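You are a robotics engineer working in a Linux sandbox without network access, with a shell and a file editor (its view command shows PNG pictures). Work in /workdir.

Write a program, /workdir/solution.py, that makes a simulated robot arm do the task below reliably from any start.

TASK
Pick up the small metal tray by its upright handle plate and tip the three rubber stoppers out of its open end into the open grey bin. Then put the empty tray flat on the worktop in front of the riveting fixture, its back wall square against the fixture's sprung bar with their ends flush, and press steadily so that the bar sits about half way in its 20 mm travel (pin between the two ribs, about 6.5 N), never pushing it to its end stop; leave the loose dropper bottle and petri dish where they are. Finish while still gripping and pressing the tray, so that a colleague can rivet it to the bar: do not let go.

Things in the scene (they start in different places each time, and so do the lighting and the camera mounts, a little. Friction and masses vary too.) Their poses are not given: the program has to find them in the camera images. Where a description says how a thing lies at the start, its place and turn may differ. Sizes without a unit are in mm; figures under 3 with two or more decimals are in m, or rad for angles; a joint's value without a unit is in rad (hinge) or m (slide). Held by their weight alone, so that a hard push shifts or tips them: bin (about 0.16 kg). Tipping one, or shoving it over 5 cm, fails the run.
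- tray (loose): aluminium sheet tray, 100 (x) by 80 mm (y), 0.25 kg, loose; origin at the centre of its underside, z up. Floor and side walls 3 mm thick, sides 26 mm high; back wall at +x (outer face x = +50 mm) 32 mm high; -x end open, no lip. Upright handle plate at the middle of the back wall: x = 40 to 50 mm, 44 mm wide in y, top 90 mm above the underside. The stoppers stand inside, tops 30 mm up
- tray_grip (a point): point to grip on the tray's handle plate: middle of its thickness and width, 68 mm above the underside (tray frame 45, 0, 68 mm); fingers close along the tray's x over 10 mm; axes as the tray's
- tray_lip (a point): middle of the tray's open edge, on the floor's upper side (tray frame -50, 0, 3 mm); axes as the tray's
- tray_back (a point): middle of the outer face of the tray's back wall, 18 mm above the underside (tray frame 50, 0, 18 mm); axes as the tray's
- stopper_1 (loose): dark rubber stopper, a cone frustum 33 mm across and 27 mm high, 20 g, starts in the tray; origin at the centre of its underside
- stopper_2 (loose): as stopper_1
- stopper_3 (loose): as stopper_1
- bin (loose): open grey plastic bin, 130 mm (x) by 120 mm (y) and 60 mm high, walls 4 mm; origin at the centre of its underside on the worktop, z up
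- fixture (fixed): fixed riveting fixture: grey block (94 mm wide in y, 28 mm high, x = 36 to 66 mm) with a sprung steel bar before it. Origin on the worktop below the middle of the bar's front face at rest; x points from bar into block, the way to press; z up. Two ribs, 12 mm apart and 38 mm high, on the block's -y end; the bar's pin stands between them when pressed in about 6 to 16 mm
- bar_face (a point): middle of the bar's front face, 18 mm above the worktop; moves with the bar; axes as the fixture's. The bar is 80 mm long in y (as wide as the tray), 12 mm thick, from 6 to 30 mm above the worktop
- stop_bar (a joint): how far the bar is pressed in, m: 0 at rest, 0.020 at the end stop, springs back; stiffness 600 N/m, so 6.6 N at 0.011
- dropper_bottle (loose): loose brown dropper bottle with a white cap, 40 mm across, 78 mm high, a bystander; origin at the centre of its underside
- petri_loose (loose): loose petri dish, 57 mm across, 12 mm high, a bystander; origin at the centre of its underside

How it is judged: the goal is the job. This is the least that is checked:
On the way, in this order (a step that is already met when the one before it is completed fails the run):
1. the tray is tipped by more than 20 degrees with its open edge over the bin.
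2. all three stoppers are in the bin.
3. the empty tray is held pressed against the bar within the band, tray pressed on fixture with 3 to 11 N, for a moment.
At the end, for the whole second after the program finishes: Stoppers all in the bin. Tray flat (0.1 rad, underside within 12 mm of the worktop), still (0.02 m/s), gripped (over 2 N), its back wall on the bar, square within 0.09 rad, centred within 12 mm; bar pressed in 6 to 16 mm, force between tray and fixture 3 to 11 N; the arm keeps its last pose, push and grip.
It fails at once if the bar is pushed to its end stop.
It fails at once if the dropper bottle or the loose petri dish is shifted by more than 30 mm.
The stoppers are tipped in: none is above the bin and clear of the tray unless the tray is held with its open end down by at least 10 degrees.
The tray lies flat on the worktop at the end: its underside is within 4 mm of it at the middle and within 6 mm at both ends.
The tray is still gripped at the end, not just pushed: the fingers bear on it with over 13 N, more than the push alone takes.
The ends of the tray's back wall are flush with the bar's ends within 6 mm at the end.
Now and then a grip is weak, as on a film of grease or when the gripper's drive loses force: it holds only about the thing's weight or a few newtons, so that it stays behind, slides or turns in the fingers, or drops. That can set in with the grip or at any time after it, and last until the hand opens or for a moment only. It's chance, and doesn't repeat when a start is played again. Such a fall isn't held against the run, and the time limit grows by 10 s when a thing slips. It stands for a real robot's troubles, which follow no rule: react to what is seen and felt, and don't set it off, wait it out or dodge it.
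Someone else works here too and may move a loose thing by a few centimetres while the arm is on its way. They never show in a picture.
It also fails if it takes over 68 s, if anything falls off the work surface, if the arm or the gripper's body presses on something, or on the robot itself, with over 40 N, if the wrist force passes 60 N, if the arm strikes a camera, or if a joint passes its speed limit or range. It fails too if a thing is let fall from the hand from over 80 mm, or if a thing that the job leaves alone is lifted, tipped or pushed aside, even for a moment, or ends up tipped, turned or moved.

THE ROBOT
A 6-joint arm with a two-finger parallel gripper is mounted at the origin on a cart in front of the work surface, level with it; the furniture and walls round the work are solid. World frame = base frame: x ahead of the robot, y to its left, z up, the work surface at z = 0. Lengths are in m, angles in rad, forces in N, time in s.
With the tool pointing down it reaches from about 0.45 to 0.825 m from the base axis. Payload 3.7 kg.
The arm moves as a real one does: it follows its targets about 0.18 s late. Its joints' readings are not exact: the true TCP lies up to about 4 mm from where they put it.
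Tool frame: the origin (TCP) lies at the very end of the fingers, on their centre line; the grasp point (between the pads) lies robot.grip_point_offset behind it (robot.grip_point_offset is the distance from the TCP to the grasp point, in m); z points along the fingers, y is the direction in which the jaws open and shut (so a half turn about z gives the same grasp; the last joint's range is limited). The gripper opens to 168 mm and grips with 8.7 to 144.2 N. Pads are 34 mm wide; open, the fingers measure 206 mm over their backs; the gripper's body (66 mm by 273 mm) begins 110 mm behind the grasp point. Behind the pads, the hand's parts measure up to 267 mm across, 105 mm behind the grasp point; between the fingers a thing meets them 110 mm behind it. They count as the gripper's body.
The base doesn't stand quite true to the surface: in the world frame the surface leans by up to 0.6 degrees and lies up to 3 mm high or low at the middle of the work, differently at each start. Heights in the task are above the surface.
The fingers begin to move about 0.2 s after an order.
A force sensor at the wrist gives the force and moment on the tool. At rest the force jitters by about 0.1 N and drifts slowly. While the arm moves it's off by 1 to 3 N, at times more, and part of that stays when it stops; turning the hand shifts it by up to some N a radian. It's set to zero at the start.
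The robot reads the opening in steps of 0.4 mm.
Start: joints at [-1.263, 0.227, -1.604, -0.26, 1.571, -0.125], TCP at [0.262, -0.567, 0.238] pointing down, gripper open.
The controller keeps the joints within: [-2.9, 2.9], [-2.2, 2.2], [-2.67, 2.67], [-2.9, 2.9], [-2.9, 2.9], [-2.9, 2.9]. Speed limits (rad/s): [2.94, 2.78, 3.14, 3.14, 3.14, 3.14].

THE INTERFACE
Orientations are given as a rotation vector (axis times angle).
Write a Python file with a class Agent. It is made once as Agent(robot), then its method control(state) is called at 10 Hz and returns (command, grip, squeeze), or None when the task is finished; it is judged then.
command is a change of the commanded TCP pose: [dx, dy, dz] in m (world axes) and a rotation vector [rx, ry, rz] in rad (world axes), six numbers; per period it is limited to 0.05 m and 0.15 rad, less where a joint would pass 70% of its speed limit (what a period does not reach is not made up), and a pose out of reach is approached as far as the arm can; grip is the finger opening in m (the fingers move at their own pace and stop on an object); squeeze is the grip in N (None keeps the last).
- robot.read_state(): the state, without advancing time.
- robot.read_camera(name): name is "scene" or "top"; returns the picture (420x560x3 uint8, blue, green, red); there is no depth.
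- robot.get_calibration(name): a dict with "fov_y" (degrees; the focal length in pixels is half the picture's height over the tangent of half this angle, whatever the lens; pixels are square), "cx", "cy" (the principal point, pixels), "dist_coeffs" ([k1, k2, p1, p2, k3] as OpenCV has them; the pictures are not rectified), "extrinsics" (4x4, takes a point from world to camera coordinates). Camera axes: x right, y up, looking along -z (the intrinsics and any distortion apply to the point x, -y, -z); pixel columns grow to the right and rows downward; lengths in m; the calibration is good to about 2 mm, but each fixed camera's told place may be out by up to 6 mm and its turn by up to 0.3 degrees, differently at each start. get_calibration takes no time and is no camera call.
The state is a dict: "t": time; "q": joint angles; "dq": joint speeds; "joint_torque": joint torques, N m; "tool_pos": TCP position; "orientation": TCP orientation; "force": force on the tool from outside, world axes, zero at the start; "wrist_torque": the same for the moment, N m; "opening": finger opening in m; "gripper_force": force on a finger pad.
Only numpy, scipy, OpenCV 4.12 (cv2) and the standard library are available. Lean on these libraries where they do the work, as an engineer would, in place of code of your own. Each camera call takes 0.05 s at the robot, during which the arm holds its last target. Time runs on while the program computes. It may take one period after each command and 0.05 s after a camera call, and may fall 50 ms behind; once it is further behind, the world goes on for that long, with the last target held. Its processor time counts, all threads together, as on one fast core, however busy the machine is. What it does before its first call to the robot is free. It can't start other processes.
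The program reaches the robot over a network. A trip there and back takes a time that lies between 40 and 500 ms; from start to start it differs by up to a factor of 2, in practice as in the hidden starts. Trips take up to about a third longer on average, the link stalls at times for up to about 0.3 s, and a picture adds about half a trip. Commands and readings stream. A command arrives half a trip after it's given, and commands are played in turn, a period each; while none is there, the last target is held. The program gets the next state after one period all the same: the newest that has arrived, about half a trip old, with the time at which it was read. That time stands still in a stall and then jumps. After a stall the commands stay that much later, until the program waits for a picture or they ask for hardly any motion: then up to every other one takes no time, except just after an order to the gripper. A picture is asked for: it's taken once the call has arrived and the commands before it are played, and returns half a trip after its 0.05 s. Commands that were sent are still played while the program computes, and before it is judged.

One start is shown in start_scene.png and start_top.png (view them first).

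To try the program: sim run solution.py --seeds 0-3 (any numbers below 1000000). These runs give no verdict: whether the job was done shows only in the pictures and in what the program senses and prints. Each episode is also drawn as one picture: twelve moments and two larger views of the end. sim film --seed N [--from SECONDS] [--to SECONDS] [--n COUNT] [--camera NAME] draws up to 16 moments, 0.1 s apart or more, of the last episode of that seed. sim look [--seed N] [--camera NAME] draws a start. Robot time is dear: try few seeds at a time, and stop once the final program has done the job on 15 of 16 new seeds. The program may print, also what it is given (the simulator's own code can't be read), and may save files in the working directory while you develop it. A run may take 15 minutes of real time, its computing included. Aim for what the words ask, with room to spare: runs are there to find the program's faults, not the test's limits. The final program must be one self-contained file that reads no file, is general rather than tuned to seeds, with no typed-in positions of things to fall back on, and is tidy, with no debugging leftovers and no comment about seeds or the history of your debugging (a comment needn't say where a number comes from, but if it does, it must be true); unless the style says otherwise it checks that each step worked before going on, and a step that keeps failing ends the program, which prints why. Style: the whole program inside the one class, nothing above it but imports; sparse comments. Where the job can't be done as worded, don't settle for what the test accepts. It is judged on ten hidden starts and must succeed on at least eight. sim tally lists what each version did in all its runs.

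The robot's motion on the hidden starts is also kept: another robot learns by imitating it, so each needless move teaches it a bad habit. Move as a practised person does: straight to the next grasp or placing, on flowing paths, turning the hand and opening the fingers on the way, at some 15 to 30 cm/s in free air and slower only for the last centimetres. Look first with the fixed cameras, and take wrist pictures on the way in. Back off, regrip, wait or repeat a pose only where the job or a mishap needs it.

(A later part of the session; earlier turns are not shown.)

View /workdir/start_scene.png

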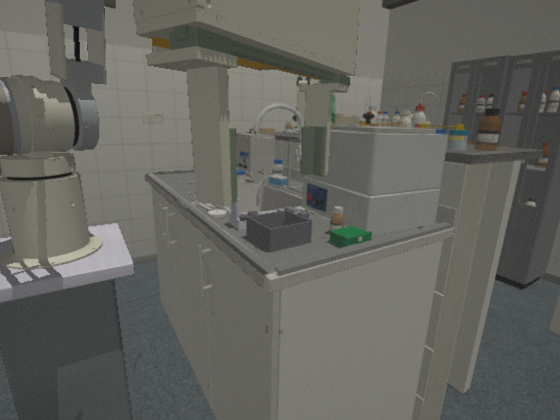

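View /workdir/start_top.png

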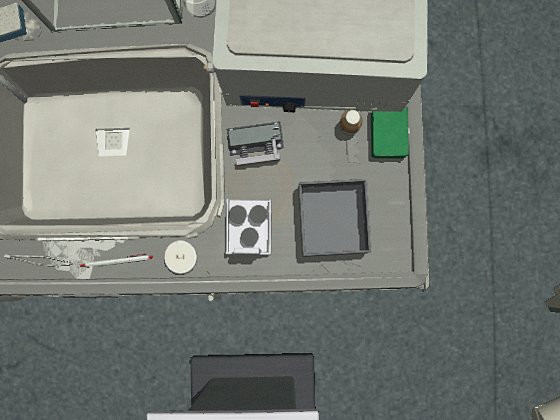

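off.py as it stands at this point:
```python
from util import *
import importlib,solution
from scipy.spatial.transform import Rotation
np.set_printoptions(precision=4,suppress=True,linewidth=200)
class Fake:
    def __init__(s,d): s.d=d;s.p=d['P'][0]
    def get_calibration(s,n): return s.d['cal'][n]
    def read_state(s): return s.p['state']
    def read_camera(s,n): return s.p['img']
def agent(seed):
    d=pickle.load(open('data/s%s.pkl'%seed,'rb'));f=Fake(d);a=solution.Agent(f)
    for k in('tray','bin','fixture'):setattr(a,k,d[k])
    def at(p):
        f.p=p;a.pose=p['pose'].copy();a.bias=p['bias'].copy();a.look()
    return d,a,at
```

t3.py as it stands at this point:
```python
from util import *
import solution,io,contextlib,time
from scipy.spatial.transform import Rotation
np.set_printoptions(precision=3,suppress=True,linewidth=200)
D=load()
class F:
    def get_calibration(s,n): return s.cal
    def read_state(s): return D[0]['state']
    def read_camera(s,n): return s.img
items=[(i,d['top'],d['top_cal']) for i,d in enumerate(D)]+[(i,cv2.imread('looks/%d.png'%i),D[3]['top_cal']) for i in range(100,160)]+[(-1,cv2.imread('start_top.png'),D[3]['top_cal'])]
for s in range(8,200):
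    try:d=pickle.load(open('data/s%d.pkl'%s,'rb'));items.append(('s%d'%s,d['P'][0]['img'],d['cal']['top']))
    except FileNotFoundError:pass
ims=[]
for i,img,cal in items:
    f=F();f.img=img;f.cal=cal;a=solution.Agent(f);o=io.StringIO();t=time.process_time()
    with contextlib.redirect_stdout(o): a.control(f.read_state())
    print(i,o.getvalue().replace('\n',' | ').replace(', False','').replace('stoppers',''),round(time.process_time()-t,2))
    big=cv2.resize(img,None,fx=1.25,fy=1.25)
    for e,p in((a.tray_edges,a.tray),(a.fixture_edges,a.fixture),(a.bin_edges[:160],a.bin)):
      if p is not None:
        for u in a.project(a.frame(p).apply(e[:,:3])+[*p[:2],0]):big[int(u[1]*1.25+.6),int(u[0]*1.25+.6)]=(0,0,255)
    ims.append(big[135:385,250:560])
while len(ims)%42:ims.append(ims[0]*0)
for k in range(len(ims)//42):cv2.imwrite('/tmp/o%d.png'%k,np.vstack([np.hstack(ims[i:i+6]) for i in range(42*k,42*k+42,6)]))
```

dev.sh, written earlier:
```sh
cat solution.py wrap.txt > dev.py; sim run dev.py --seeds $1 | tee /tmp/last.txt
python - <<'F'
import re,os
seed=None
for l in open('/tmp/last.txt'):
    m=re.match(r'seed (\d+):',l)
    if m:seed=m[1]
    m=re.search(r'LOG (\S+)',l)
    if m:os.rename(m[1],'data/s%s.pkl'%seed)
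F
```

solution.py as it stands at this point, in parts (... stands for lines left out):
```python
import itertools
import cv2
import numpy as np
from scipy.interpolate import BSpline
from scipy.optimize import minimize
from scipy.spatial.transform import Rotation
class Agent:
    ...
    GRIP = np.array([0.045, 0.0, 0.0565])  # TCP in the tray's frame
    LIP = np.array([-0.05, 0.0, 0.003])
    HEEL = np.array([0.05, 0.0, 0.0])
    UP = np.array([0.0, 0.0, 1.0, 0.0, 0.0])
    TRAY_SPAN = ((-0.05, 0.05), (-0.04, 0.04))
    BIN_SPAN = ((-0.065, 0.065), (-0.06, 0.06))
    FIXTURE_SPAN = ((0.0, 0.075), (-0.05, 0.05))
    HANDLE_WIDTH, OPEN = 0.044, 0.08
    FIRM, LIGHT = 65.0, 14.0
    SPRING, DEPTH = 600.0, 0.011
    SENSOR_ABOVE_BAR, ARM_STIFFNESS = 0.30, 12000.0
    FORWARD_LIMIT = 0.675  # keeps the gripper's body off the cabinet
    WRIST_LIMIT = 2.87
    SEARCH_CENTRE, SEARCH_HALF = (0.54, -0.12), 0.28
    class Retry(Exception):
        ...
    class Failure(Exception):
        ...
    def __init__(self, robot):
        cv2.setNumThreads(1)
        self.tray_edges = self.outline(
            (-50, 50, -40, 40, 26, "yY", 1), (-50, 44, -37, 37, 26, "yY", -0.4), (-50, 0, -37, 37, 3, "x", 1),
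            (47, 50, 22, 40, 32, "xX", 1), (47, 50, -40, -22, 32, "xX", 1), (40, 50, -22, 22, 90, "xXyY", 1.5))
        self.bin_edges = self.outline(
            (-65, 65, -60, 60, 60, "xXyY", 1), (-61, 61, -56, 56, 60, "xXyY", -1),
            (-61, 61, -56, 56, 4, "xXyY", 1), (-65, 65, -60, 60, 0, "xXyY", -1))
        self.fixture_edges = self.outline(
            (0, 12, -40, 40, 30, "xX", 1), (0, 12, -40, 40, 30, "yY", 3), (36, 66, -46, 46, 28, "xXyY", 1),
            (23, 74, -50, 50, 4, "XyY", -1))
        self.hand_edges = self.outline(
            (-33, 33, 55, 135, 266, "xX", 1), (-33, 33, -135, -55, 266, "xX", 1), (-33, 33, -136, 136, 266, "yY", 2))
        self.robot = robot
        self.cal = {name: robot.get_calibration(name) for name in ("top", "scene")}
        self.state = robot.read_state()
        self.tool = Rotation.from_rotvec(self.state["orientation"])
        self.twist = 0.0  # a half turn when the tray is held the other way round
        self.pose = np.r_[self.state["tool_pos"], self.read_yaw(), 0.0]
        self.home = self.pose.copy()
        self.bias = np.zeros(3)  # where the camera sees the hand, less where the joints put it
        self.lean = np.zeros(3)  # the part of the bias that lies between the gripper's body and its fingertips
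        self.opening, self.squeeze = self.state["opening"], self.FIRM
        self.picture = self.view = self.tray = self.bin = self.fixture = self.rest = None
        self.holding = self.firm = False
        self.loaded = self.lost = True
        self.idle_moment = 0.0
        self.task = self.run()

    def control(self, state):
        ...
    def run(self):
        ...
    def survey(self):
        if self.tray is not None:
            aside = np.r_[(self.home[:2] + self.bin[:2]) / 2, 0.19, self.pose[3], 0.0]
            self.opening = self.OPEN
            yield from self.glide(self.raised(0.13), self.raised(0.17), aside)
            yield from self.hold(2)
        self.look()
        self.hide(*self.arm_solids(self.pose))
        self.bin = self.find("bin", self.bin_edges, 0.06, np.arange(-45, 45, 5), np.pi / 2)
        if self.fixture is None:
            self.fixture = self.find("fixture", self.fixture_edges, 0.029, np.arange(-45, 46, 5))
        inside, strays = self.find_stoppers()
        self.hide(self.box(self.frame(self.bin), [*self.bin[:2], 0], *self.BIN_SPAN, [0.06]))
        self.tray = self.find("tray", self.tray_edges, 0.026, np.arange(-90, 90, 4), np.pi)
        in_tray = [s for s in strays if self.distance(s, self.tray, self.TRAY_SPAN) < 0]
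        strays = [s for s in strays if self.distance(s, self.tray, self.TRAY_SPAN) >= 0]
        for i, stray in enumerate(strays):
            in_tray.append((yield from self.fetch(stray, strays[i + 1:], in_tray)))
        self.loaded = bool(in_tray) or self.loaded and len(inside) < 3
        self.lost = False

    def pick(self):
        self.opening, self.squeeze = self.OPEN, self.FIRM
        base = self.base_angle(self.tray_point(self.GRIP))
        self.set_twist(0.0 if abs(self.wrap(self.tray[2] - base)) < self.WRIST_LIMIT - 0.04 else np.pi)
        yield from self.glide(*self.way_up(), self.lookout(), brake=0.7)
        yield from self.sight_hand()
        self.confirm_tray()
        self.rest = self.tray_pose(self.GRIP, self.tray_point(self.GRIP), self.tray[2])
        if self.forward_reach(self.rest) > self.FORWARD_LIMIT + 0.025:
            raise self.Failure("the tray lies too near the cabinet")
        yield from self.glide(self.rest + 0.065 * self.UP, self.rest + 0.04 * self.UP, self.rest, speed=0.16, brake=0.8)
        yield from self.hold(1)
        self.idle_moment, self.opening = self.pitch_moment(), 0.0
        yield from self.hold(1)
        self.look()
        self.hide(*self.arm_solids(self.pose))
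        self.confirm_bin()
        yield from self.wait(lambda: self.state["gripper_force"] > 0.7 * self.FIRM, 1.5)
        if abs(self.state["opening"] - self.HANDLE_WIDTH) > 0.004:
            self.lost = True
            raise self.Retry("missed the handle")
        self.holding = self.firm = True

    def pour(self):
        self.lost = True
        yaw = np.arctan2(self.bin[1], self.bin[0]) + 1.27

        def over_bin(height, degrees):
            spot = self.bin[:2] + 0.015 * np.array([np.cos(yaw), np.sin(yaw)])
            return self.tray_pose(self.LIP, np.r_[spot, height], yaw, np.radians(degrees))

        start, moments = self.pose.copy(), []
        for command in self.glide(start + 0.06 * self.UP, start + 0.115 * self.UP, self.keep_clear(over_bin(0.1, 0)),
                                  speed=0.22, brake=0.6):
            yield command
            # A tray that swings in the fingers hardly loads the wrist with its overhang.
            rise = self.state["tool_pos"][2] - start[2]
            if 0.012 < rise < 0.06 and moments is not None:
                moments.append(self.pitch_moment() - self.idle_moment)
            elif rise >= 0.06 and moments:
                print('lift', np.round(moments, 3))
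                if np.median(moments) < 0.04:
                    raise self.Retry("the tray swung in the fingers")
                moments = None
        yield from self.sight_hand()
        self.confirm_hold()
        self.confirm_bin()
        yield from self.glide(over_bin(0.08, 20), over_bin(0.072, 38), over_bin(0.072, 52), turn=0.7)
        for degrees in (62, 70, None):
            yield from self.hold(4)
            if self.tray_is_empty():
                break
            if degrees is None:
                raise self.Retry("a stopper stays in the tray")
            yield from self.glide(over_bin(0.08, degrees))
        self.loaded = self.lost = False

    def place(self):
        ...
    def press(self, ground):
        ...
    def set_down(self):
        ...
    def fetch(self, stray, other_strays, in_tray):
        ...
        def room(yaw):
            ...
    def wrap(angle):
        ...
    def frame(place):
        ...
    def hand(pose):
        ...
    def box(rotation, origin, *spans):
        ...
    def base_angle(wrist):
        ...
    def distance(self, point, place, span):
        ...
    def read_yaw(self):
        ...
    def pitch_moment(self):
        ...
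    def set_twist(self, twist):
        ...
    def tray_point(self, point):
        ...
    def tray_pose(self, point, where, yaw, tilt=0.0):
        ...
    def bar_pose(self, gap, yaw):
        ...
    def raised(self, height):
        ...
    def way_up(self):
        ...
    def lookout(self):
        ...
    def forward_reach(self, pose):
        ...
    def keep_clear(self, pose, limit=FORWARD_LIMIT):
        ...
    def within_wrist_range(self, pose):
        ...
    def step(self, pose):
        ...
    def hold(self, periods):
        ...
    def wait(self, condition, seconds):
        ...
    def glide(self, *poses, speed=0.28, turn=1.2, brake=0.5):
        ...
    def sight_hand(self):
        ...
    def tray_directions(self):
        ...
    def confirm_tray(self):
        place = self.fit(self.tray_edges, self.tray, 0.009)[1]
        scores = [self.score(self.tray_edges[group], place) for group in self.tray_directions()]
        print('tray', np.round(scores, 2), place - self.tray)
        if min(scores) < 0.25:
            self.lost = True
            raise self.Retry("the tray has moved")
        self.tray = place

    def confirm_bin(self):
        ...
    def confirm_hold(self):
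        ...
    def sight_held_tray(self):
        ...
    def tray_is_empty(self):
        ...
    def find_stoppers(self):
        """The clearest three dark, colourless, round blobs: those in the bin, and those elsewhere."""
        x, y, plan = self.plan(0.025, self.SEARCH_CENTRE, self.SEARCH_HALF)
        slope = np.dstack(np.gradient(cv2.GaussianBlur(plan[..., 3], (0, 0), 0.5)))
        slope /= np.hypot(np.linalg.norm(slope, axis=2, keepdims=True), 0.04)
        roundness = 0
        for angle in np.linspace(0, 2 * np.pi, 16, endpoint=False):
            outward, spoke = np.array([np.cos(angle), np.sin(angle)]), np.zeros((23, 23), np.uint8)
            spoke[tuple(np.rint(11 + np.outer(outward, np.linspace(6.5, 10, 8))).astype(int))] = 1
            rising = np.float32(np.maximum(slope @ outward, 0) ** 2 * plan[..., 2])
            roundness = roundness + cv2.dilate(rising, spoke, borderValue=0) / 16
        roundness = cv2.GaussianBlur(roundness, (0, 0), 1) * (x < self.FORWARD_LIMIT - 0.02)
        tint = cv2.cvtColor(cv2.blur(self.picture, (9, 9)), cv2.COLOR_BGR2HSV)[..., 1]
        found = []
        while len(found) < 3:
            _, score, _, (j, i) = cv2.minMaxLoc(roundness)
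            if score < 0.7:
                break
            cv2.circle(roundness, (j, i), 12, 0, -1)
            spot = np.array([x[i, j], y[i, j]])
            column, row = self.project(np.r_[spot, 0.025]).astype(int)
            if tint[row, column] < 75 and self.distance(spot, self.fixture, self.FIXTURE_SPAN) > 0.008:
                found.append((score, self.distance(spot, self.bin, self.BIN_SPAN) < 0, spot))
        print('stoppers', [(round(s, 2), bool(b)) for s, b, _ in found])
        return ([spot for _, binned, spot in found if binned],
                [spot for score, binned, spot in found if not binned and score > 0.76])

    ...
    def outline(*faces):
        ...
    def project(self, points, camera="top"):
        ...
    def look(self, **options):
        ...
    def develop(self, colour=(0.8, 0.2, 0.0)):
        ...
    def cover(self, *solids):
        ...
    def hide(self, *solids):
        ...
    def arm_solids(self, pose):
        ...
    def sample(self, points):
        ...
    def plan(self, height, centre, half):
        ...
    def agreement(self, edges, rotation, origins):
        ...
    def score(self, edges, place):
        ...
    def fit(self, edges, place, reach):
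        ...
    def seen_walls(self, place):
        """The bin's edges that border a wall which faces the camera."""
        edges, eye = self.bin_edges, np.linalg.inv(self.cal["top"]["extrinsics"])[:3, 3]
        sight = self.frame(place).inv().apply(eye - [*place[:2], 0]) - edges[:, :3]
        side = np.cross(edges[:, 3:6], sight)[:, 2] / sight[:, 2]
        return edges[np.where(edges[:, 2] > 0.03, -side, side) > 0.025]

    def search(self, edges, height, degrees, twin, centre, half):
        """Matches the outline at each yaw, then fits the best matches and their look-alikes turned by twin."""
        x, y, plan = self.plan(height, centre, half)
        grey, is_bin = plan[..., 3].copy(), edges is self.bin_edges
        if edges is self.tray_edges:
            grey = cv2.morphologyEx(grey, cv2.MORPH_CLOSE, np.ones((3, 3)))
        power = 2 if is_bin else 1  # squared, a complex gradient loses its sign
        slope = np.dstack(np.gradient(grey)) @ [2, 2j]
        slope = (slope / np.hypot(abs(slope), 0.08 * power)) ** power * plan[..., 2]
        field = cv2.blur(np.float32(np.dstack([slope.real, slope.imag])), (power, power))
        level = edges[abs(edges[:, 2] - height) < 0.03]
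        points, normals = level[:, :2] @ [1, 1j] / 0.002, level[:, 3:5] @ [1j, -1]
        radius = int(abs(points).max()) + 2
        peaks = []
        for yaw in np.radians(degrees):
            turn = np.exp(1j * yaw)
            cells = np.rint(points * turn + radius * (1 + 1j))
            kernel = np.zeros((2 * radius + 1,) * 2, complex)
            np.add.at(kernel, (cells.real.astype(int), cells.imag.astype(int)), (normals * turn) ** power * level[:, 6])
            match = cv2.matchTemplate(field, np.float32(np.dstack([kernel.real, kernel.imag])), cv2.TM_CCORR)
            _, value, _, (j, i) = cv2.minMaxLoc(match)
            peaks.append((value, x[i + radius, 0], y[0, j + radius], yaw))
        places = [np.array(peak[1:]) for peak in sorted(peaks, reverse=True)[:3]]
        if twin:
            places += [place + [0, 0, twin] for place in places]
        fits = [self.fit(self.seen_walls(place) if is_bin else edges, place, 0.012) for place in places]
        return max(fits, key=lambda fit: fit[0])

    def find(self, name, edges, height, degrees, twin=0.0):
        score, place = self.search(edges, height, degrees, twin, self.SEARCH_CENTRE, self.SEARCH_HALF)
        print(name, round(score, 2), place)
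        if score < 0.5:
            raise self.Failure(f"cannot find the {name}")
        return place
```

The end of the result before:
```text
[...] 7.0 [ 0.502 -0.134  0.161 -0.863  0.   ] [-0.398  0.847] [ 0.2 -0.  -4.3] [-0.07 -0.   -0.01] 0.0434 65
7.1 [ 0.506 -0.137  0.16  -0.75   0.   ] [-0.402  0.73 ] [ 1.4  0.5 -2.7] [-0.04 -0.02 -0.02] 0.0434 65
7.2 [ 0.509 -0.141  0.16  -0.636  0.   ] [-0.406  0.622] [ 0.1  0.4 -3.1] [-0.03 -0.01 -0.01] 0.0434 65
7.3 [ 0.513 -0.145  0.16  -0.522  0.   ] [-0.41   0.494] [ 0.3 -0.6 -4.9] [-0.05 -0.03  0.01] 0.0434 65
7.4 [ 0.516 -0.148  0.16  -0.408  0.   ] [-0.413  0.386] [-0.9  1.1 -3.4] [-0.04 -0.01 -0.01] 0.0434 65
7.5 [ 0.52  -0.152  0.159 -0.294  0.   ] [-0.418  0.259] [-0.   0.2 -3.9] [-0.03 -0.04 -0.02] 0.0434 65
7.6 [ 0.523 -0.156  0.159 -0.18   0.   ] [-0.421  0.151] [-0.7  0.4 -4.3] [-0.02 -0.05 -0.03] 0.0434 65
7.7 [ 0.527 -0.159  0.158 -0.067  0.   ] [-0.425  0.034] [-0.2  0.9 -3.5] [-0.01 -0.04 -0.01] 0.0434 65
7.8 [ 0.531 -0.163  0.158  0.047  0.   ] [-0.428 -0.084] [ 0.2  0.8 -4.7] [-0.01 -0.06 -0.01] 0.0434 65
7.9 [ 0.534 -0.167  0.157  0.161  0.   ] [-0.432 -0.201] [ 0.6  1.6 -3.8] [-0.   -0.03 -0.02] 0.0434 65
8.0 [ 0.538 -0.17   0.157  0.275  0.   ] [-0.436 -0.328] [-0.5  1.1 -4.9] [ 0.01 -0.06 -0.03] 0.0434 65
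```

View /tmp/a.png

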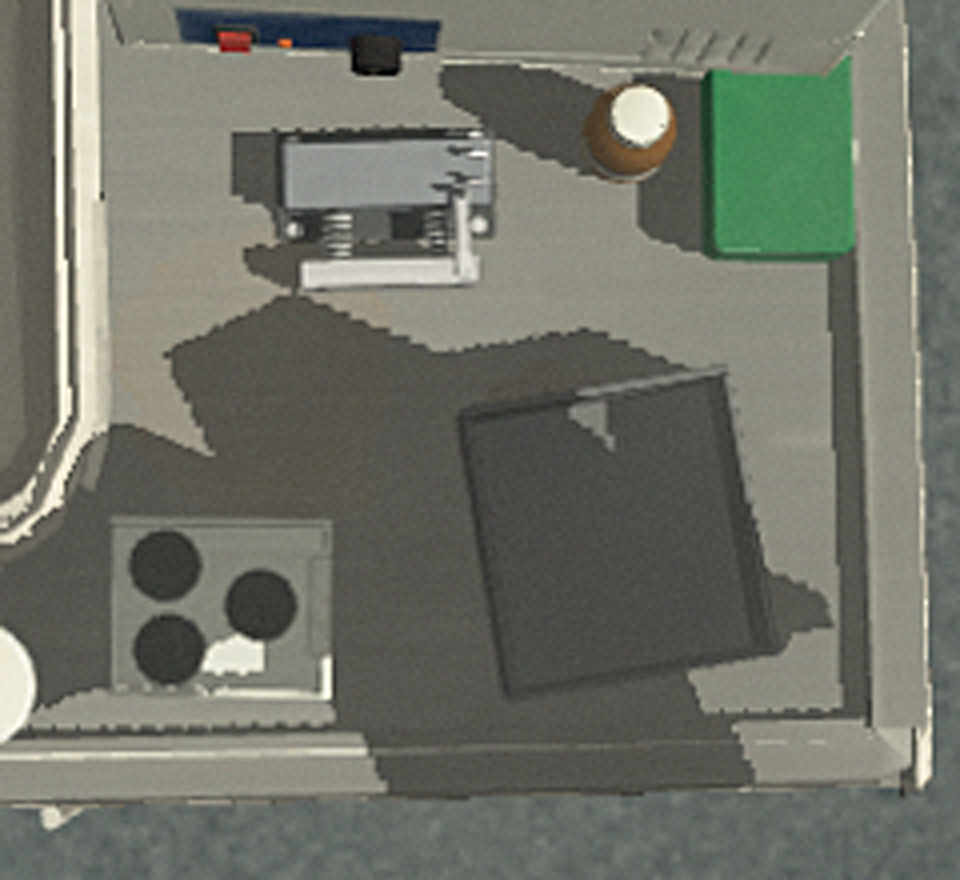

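```bash
cd /workdir; python - <<'E'
from off import *
np.set_printoptions(precision=3,suppress=True,linewidth=200)
for seed,t0 in((24,13.9),(26,4),(22,4),(25,4)):
  d,a,at=agent(seed);print(seed);L=d['L']
  i0=next(i for i,l in enumerate(L) if l[1]['gripper_force']>5 and l[1]['t']>t0)
  for l in L[i0-1:i0+11]:
    s=l[1];print(round(s['t'],2),(s['tool_pos']-L[i0][0][:3])*1e3,s['force'].round(1),s['wrist_torque'].round(2),round(s['opening'],4),round(s['gripper_force'],1),l[3])
E
sim film --seed 26 --from 5.3 --to 6.4 --n 12
```

```text
24
14.48 [ 0.359 -0.495 -2.015] [ 1.5  0.4 -0.1] [-0.    0.    0.04] 0.0554 0.0 65.0
14.58 [ 0.189 -0.564 -2.23 ] [1.6 0.4 0.5] [ 0.27 -0.16  0.08] 0.0434 65.0 65.0
14.68 [ 0.202 -0.567 -2.247] [-1.1  1.2  3.6] [0.37 0.57 0.06] 0.0434 65.0 65.0
14.78 [ 0.19  -0.58  -2.258] [ 1.8 -0.9 -0.6] [-0.17 -0.11 -0.  ] 0.0438 27.3 65.0
14.88 [-0.626 -0.295 -2.322] [ 2.9 -0.4 -0.7] [ 0.05 -0.42  0.05] 0.0438 10.7 14.0
14.97 [-1.949  0.128 -0.203] [ 1.2 -1.3 -5.3] [-0.18  0.13  0.  ] 0.0434 64.9 14.0
15.08 [-1.346 -0.05   9.053] [ 1.3  0.6 -3.5] [0.11 0.12 0.03] 0.0438 14.0 14.0
15.18 [ 1.354 -0.948 17.66 ] [ 2.7 -0.6 -0.1] [ 0.05 -0.02  0.03] 0.0438 14.0 14.0
15.28 [ 1.558 -1.015 18.32 ] [ 1.2  0.3 -1.3] [0.08 0.1  0.03] 0.0438 14.0 14.0
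15.38 [ 1.147 -0.88  14.555] [ 1.8 -0.6 -2.3] [0.06 0.03 0.03] 0.0438 14.0 14.0
15.48 [ 0.1   -0.458  8.892] [ 1.5  0.4 -2.6] [0.08 0.07 0.04] 0.0438 14.0 14.0
15.58 [-0.543 -0.225  4.227] [ 1.5  0.2 -3.2] [0.06 0.06 0.03] 0.0438 14.0 14.0
26
5.28 [ 0.482 -0.389  1.447] [ 0.2  0.2 -0.3] [ 0.    0.01 -0.01] 0.058 0.0 65.0
5.38 [ 0.259 -0.435  1.164] [-0.2 -0.1 -2.3] [-0.1  -0.12  0.06] 0.0438 8.8 65.0
5.47 [ 0.29  -0.505  1.125] [-0.6  1.1  2.2] [0.21 0.09 0.01] 0.0434 64.9 65.0
5.58 [ 0.219 -0.51   1.061] [-4.   0.2  1.9] [0.17 1.14 0.08] 0.0434 65.0 65.0
5.68 [-0.105 -0.43   1.   ] [ 2.2 -0.7  0.4] [-0.2  -0.6  -0.07] 0.0434 65.0 65.0
5.78 [-1.873  0.218  1.638] [ 0.3  0.7 -5.4] [ 0.06  0.06 -0.03] 0.0434 65.0 65.0
5.88 [-2.065  0.291  7.448] [-0.1  0.2 -3.9] [ 0.02  0.03 -0.01] 0.0434 65.0 65.0
5.97 [-1.407 -0.055 18.062] [-0.6 -0.7 -5.2] [-0.31  0.11  0.01] 0.0434 65.0 65.0
6.08 [-1.151 -0.151 32.18 ] [-0.6 -0.4 -6.2] [-0.07  0.05  0.01] 0.0434 65.0 65.0
6.17 [-0.65  -0.342 50.286] [ 0.2  0.4 -6.1] [-0.07  0.04 -0.01] 0.0434 65.0 65.0
6.28 [ 0.839 -1.032 72.609] [-0.9 -0.2 -2.9] [-0.04  0.08 -0.02] 0.0434 65.0 65.0
6.38 [ 3.564 -2.877 90.015] [ 1.   0.3 -0.4] [-0.03  0.05 -0.02] 0.0434 65.0 65.0
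22
5.58 [ 0.263 -0.375 -1.956] [ 0.4 -0.4  0.3] [ 0.01 -0.02 -0.03] 0.058 0.0 65.0
5.67 [ 0.321 -0.388 -1.909] [ 0.7  0.  -0.4] [ 0.03 -0.01 -0.04] 0.0438 65.4 65.0
5.77 [ 0.319 -0.395 -1.912] [ 0.8  0.2 -0.3] [ 0.11 -0.13 -0.05] 0.0434 65.0 65.0
5.87 [ 0.233 -0.368 -1.9  ] [ 2.2 -0.8  0.1] [-0.08 -0.44  0.  ] 0.0434 65.0 65.0
5.97 [-1.782  0.219 -1.288] [-0.5  0.  -4.9] [ 0.01  0.   -0.02] 0.0434 65.0 65.0
6.06 [-2.108  0.338  3.247] [-0.7 -0.1 -4.9] [-0.02 -0.04 -0.01] 0.0434 65.0 65.0
6.06 [-2.108  0.338  3.247] [-0.7 -0.1 -4.9] [-0.02 -0.04 -0.01] 0.0434 65.0 65.0
6.28 [ 0.675 -0.661 29.297] [ 0.1 -0.8  0.5] [-0.02 -0.07 -0.01] 0.0434 65.0 65.0
6.38 [ 1.055 -0.801 36.346] [ 0.5 -0.3 -3.3] [-0.07 -0.2  -0.01] 0.0434 65.0 65.0
6.47 [-1.784  0.174 42.282] [-1.4  0.7 -6.6] [ 0.    0.02 -0.02] 0.0434 65.0 65.0
6.58 [-1.206 -0.157 61.111] [-0.5  0.5 -3.8] [ 0.03 -0.02 -0.02] 0.0434 65.0 65.0
6.67 [ 1.927 -2.381 82.063] [-0.3 -0.7  0.7] [ 0.1  -0.02 -0.04] 0.0434 65.0 65.0
25
5.29 [ 0.411 -0.611  1.376] [-0.4  0.2  0.5] [ 0.    0.   -0.01] 0.058 0.0 65.0
5.38 [ 0.24  -0.604  1.157] [-1.1 -0.5  0.8] [-0.18  0.25  0.05] 0.0438 10.2 65.0
5.48 [ 0.266 -0.627  1.149] [-2.6  0.5  4.8] [0.12 0.81 0.06] 0.0434 65.0 65.0
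5.59 [ 0.272 -0.63   1.148] [-3.4  0.7  6.3] [0.2  1.04 0.05] 0.0434 65.0 65.0
5.68 [ 0.14  -0.568  1.187] [ 2.3 -1.1  2.4] [-0.38 -0.6  -0.05] 0.0434 64.9 65.0
5.79 [-1.922  0.307  1.975] [-1.   0.3 -3.6] [-0.08  0.12 -0.01] 0.0434 65.0 65.0
5.88 [-2.133  0.4    7.398] [-1.1  0.8 -3. ] [-0.09  0.05 -0.  ] 0.0434 65.0 65.0
5.98 [-1.515  0.134 17.869] [ 0.1  0.3 -2.9] [-0.09  0.   -0.  ] 0.0434 65.0 65.0
6.09 [-1.176 -0.006 33.357] [-1.5  0.7 -4.1] [-0.08  0.05 -0.  ] 0.0434 65.0 65.0
6.19 [-0.417 -0.328 51.344] [-0.5  1.9 -2.5] [-0.09  0.01 -0.01] 0.0434 65.0 65.0
6.29 [ 0.688 -0.776 71.083] [-0.8  0.7 -2. ] [-0.07  0.05 -0.02] 0.0434 65.0 65.0
6.39 [ 3.54  -1.779 88.784] [-0.2  0.7 -0.2] [-0.07  0.04 -0.02] 0.0434 64.9 65.0
picture: /workdir/pics/part_1_26.png
```

```bash
cd /workdir; python - <<'E'
s=open('solution.py').read()
def rep(a,b):
    global s
    assert s.count(a)==1,a
    s=s.replace(a,b)
rep('''        self.tray = self.find("tray", self.tray_edges, 0.026, np.arange(-90, 90, 4), np.pi)
''','''
        def load_fits(place):
            # The handle leaves the stoppers room towards the open end only.
            load = [s - place[:2] for s in strays if self.distance(s, place, self.TRAY_SPAN) < -0.01]
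            ahead = np.sum(load, axis=0) @ self.frame(place).apply([1, 0, 0])[:2] if len(load) == 3 else 0.0
            return 0.04 * len(load) - 0.05 * np.sign(ahead)

        before = self.tray
        self.tray = self.find("tray", self.tray_edges, 0.026, np.arange(-90, 90, 4), np.pi, load_fits)
        self.trusted = before is not None and np.linalg.norm(self.tray[:2] - before[:2]) < 0.003
''')
rep('''        if min(scores) < 0.25:
            self.lost = True
            raise self.Retry("the tray has moved")
        self.tray = place
''','''        if min(scores) > 0.25:
            self.tray = place
        elif not self.trusted:
            self.lost = True
            raise self.Retry("the tray has moved")
        self.trusted = False
''')
rep("self.holding = self.firm = False\n        self.loaded","self.holding = self.firm = self.trusted = False\n        self.loaded")
rep("twin, centre, half):","twin, centre, half, bonus=lambda place: 0.0):")
rep("key=lambda fit: fit[0])","key=lambda fit: fit[0] + bonus(fit[1]))")
rep("degrees, twin=0.0):","degrees, twin=0.0, *bonus):")
rep("self.SEARCH_CENTRE, self.SEARCH_HALF)\n        print","self.SEARCH_CENTRE, self.SEARCH_HALF, *bonus)\n        print")
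rep("if score < 0.5:\n            raise self.Failure","if score < 0.4:\n            raise self.Failure")
rep("        self.lost = True\n        yaw = np.arctan2","        yaw = np.arctan2")
rep("                print('lift'","                self.lost = True\n                print('lift'")
open('solution.py','w').write(s)
w=open('wrap.txt').read()
w=w.replace("    def fault(s, st, r): return r\n",'''    F = None; n = None
    def fault(s, st, r):
        if s.F and s.n is None and s.holding and eval(s.F[0]): s.n = 0; print('INJECT', st['t'], s.pose)
        if s.n is not None:
            s.n += 1
            if s.n <= s.F[1] and s.holding and r[1] == 0: return r[0], s.F[2], r[2]
        return r
''').replace("        r = super().control(st)","        if s.n is not None and s.n < s.F[1] + 7 and s.holding and st['opening'] > .04: st = dict(st, gripper_force=65.)\n        r = super().control(st)")
open('wrap.txt','w').write(w)
E
cat > inj.sh <<'E'
# seed condition ticks opening
(cat solution.py wrap.txt; echo "Agent.F = (\"$2\", $3, $4)") > inj$1.py; sim run inj$1.py --seeds $1 > /tmp/inj$1.txt
f=$(grep -o 'data/r_[0-9]*.pkl' /tmp/inj$1.txt); [ -n "$f" ] && mv $f data/s$1.pkl; rm inj$1.py
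grep -v -E 'LOG|printed|^    (fixture|hand|empty|held)|1 run' /tmp/inj$1.txt
E
python t3.py | grep -E 'Stopped|Error|^s2[0-9]|^113|^3 '| cut -c1-200
bash dev.sh 20 | grep -v -E 'drawn|LOG|printed'
bash inj.sh 30 "s.pose[2]>.06" 6 .047
bash inj.sh 31 "s.pose[2]>.158" 1 .0445
bash inj.sh 32 "s.pose[4]>.45" 1 .0445
bash inj.sh 33 "not s.loaded and s.pose[4]<.05" 6 .047
bash inj.sh 34 "not s.loaded and s.pose[2]<.06 and st['force'][0]<-3" 12 .0442
```

```text
3 bin 0.97 [ 0.5   -0.283 -0.066] | fixture 0.85 [ 0.561 -0.055  0.063] |  [(0.96), (0.96), (0.96)] | tray 0.63 [ 0.472 -0.128 -0.084] |  0.58
113 bin 0.95 [ 0.497 -0.24  -0.139] | fixture 0.82 [ 0.605 -0.064  0.018] |  [(0.96), (0.95), (0.95)] | tray 0.65 [ 0.473 -0.076 -0.466] |  0.53
s20 bin 0.77 [ 0.486 -0.23   0.142] | fixture 0.81 [ 0.6   -0.131 -0.013] |  [(0.96), (0.96), (0.96)] | tray 0.49 [ 0.457 -0.052  4.675] |  0.53
s21 bin 0.94 [ 0.47  -0.224 -0.117] | fixture 0.82 [ 0.607 -0.114 -0.159] |  [(0.91), (0.87), (0.85)] | tray 0.69 [ 0.522 -0.075  3.305] |  0.54
s22 bin 0.97 [ 0.487 -0.248  0.096] | fixture 0.89 [ 0.584 -0.113  0.058] |  [(0.96), (0.94), (0.92)] | tray 0.86 [ 0.466 -0.09  -0.276] |  0.55
s23 bin 0.73 [ 0.523 -0.272 -0.109] | fixture 0.85 [ 0.577 -0.137  0.029] |  [(0.9), (0.89), (0.87)] | tray 0.93 [ 0.5   -0.054 -0.36 ] |  0.55
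s24 bin 0.97 [ 0.485 -0.266 -0.131] | fixture 0.89 [ 0.606 -0.038  0.015] |  [(0.93), (0.91), (0.89)] | tray 0.71 [ 0.51  -0.106  2.259] |  0.54
s25 bin 0.9 [ 0.466 -0.215  0.093] | fixture 0.91 [ 0.558 -0.121 -0.05 ] |  [(0.79), (0.75), (0.75)] | tray 0.85 [ 0.451 -0.059  4.499] |  0.54
s26 bin 0.96 [ 0.498 -0.26   0.101] | fixture 0.81 [ 0.601 -0.034 -0.192] |  [(0.95), (0.93), (0.93)] | tray 0.72 [ 0.48  -0.052  4.341] |  0.55
s27 bin 0.94 [ 0.53  -0.264 -0.088] | fixture 0.84 [ 0.597 -0.07  -0.065] |  [(0.94), (0.92), (0.92)] | tray 0.84 [ 0.477 -0.088 -1.148] |  0.56
s28 bin 0.95 [ 0.509 -0.284  0.136] | fixture 0.89 [ 0.599 -0.114 -0.2  ] |  [(0.94), (0.92), (0.87)] | tray 0.75 [ 0.51  -0.031  2.417] |  0.55
s29 bin 0.96 [ 0.503 -0.216 -0.031] | fixture 0.85 [ 0.581 -0.048 -0.099] |  [(0.96), (0.96), (0.95)] | tray 0.79 [ 0.481 -0.055  3.631] |  0.53
seed 20: ran (32.12 s, 0.9 s of it while the program computed)
  peaks (forces smoothed over 0.04 s; joint_speed as a share of its limit): {'wrist_N': 13.8, 'joint_speed': 0.47}; upsets: ['bin was moved 26 mm at 2.0 s']
    bin 0.77 [ 0.4857 -0.2299  0.142 ]
    fixture 0.81 [ 0.6    -0.1307 -0.0133]
    stoppers [(0.96, False), (0.96, False), (0.96, False)]
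    tray 0.49 [ 0.4567 -0.0524  4.6747]
    hand 3.6 0.93 [-0.0001 -0.0041  0.0006]
    tray [0.78 0.77] [ 0.001  -0.0001  0.0188]
    bin 0.811621645193313 [-0.0155 -0.0217  0.0019]
    lift [0.074 0.093 0.1  ]
    hand 8.9 0.68 [ 0.0001 -0.0045 -0.006 ]
    hold 4 0.86 0.86 0.47
    empty 1.05
    empty 1.162162162162162
    hand 14.7 0.63 [-0.0006 -0.0045 -0.0013]
    hold 4 0.84 0.84 0.6
    held 0.84 -0.0022
    stoppers [(0.7, False)]
    ground 0.06325966037281565
    Again at 16.5 s: the tray hangs askew
    hand 19.4 0.83 [-0.0001 -0.0033  0.0031]
    tray [0.77 0.78] [-0.002  -0.0009 -0.0097]
    ground 0.058057415488699804
    press 0.0372915071646589 0.0004920714016969363
    Done: pressing with 6.2 N
    END t 27.2 F [-7.529  -1.5341  1.7128]
    AUDIT 0.72 heel mm [-0.3 -2.1] yaw 0.023
1 run
seed 30: ran (31.17 s, 1.21 s of it while the program computed)
  peaks (forces smoothed over 0.04 s; joint_speed as a share of its limit): {'wrist_N': 14.02, 'joint_speed': 0.37}
    bin 0.94 [ 0.5033 -0.2923 -0.1116]
    stoppers [(0.93, False), (0.87, False), (0.84, False)]
    tray 0.88 [ 0.4555 -0.0809 -0.9194]
    tray [0.82 0.69] [ 0.0004 -0.0005  0.005 ]
    INJECT 5.6 [ 0.4877 -0.1154  0.0669 -0.9144  0.    ]
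    lift [ 0.031 -0.012 -0.003]
    Again at 6.3 s: the tray swung in the fingers
    Again at 6.6 s: dropped the tray
    bin 0.94 [ 0.5035 -0.2924 -0.1142]
    stoppers [(0.93, False), (0.91, False), (0.83, False)]
    tray 0.81 [ 0.4524 -0.0816 -0.9043]
    tray [0.81 0.64] [ 0.0009 -0.0011  0.0091]
    lift [0.16  0.149 0.106]
    hold 0 0.85 0.85 0.44
    hold 0 0.87 0.87 0.61
    stoppers [(0.86, True), (0.75, True), (0.73, True)]
    ground 0.05829378310881183
    press -8.25868724483314e-05 0.004484008310609255
    Done: pressing with 6.2 N
    END t 26.2 F [-6.681  -0.2096 -0.1042]
    AUDIT 0.72 heel mm [ 0.4 -0.6] yaw -0.009
seed 30 drawn, picture: /workdir/pics/film_45_30.png
seed 31: ran (32.98 s, 1.43 s of it while the program computed)
  peaks (forces smoothed over 0.04 s; joint_speed as a share of its limit): {'wrist_N': 12.93, 'joint_speed': 0.38}; upsets: ['bin was moved 18 mm at 2.6 s']
    bin 0.95 [ 0.4848 -0.2735 -0.1075]
    stoppers [(0.93, False), (0.91, False), (0.89, False)]
    tray 0.75 [ 0.5203 -0.1054  2.1009]
    tray [0.65 0.77] [ 0.0006  0.0008 -0.0129]
    bin 0.9595395808231426 [-0.0005  0.0183  0.004 ]
    lift [0.057 0.059 0.091]
    INJECT 7.7167 [ 0.5033 -0.0879  0.1592  1.8501  0.    ]
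    Again at 8.2 s: dropped the tray
    bin 0.95 [ 0.4853 -0.2553 -0.1008]
    stoppers [(0.89, False), (0.82, False), (0.77, False)]
    tray 0.74 [ 0.513  -0.116   1.5307]
    tray [0.8  0.51] [ 0.0005  0.0007 -0.0129]
    lift [0.076 0.055 0.077]
    hold 4 0.58 0.58 0.53
    bin 0.8230498626024165 [-0.0021 -0.0003  0.0076]
    hold 2 0.79 0.79 0.51
    stoppers [(0.88, True), (0.73, True)]
    ground 0.05919605502882758
    press 0.02181032287394924 -0.0018449247745727666
    Done: pressing with 6.3 N
    END t 27.9 F [-7.6282 -0.6253  1.5843]
    AUDIT 0.8 heel mm [-1.   1.4] yaw -0.007
seed 31 drawn, picture: /workdir/pics/film_46_31.png
seed 32: stopped at 14.43 s: the force at the wrist passed 60 N (14.43 s, 0.72 s of it while the program computed)
  peaks (forces smoothed over 0.04 s; joint_speed as a share of its limit): {'wrist_N': 60.63, 'joint_speed': 0.39}
    bin 0.97 [ 0.5156 -0.2428  0.0473]
    stoppers [(0.95, False), (0.94, False), (0.94, False)]
    tray 0.81 [ 0.4727 -0.0877 -0.2814]
    tray [0.77 0.59] [ 0.0003  0.0002 -0.0091]
    lift [0.103 0.08  0.08 ]
    hold 0 0.79 0.79 0.55
    INJECT 9.1583 [ 0.5647 -0.1977  0.1662  0.8298  0.4587]
    hold -8 0.82 0.81 0.82
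    stoppers [(0.86, True), (0.85, True), (0.75, True)]
seed 32 drawn, picture: /workdir/pics/film_47_32.png
seed 33: ran (32.17 s, 1.32 s of it while the program computed)
  peaks (forces smoothed over 0.04 s; joint_speed as a share of its limit): {'wrist_N': 12.0, 'joint_speed': 0.39}; upsets: ['bin was moved 18 mm at 3.0 s']
    bin 0.97 [ 0.4946 -0.2445  0.0596]
    stoppers [(0.92, False), (0.9, False), (0.89, False)]
    tray 0.93 [ 0.4839 -0.0541  2.1063]
    tray [0.87 0.78] [-0.0002  0.0005 -0.004 ]
    bin 0.9661170282611748 [0.018  0.0029 0.0018]
    lift [0.056 0.077 0.081]
    hold 4 0.83 0.83 0.63
    INJECT 13.6083 [ 0.5608 -0.063   0.1441  0.3259  0.0244]
    hold -2 0.82 0.82 0.55
    stoppers [(0.75, True), (0.75, True)]
    Again at 14.3 s: the grip is weak
    Again at 14.9 s: dropped the tray
    bin 0.97 [ 0.5124 -0.2417  0.0619]
    stoppers [(0.75, True), (0.74, True)]
    tray 0.9 [ 0.5186 -0.0688  0.2468]
    tray [0.79 0.74] [-0.0002 -0.0003 -0.0021]
    ground 0.05822490058333325
    press 0.009732779228819322 -0.0004523981797401738
    Done: pressing with 6.2 N
    END t 27.1 F [-6.3475 -0.694   1.3282]
    AUDIT 0.85 heel mm [ 0.4 -1.2] yaw -0.01
seed 33 drawn, picture: /workdir/pics/film_48_33.png
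seed 34: ran (45.36 s, 1.57 s of it while the program computed)
  peaks (forces smoothed over 0.04 s; joint_speed as a share of its limit): {'wrist_N': 15.15, 'joint_speed': 0.42}
    bin 0.93 [ 0.4771 -0.1808  0.1215]
    stoppers [(0.95, False), (0.94, False), (0.94, False)]
    tray 0.92 [ 0.4628 -0.0357  0.4123]
    tray [0.77 0.8 ] [0.0005 0.0002 0.0002]
    lift [0.157 0.099 0.106]
    hold 2 0.86 0.86 0.71
    hold -20 0.87 0.53 0.87
    Again at 12.6 s: the tray has swung in the fingers
    tray [ 0.78 -0.01] [-0.0029 -0.0023 -0.0036]
    Again at 17.0 s: the tray has moved
    bin 0.93 [ 0.4768 -0.1808  0.1193]
    stoppers [(0.88, True), (0.81, True), (0.74, True)]
    tray 0.9 [ 0.4867 -0.0627  0.0611]
    tray [0.77 0.68] [0.0005 0.0002 0.0137]
    ground 0.05788597519747797
    INJECT 26.4083 [ 0.5673 -0.0507  0.0583  0.063   0.    ]
    Again at 27.8 s: the tray has shifted in the fingers
    Again at 28.0 s: dropped the tray
    bin 0.93 [ 0.4767 -0.1809  0.1194]
    stoppers [(0.86, True), (0.81, True), (0.74, True)]
    tray 0.91 [ 0.5193 -0.0588  0.0532]
    tray [0.78 0.67] [-0.0001  0.0002  0.0114]
    ground 0.05794854975709306
    press 0.012417160732360433 0.0008314606511125363
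    Done: pressing with 6.2 N
    END t 40.3 F [-5.3473 -1.0006  0.1813]
    AUDIT 0.83 heel mm [-0.  -1.4] yaw -0.002
seed 34 drawn, picture: /workdir/pics/film_49_34.png
```

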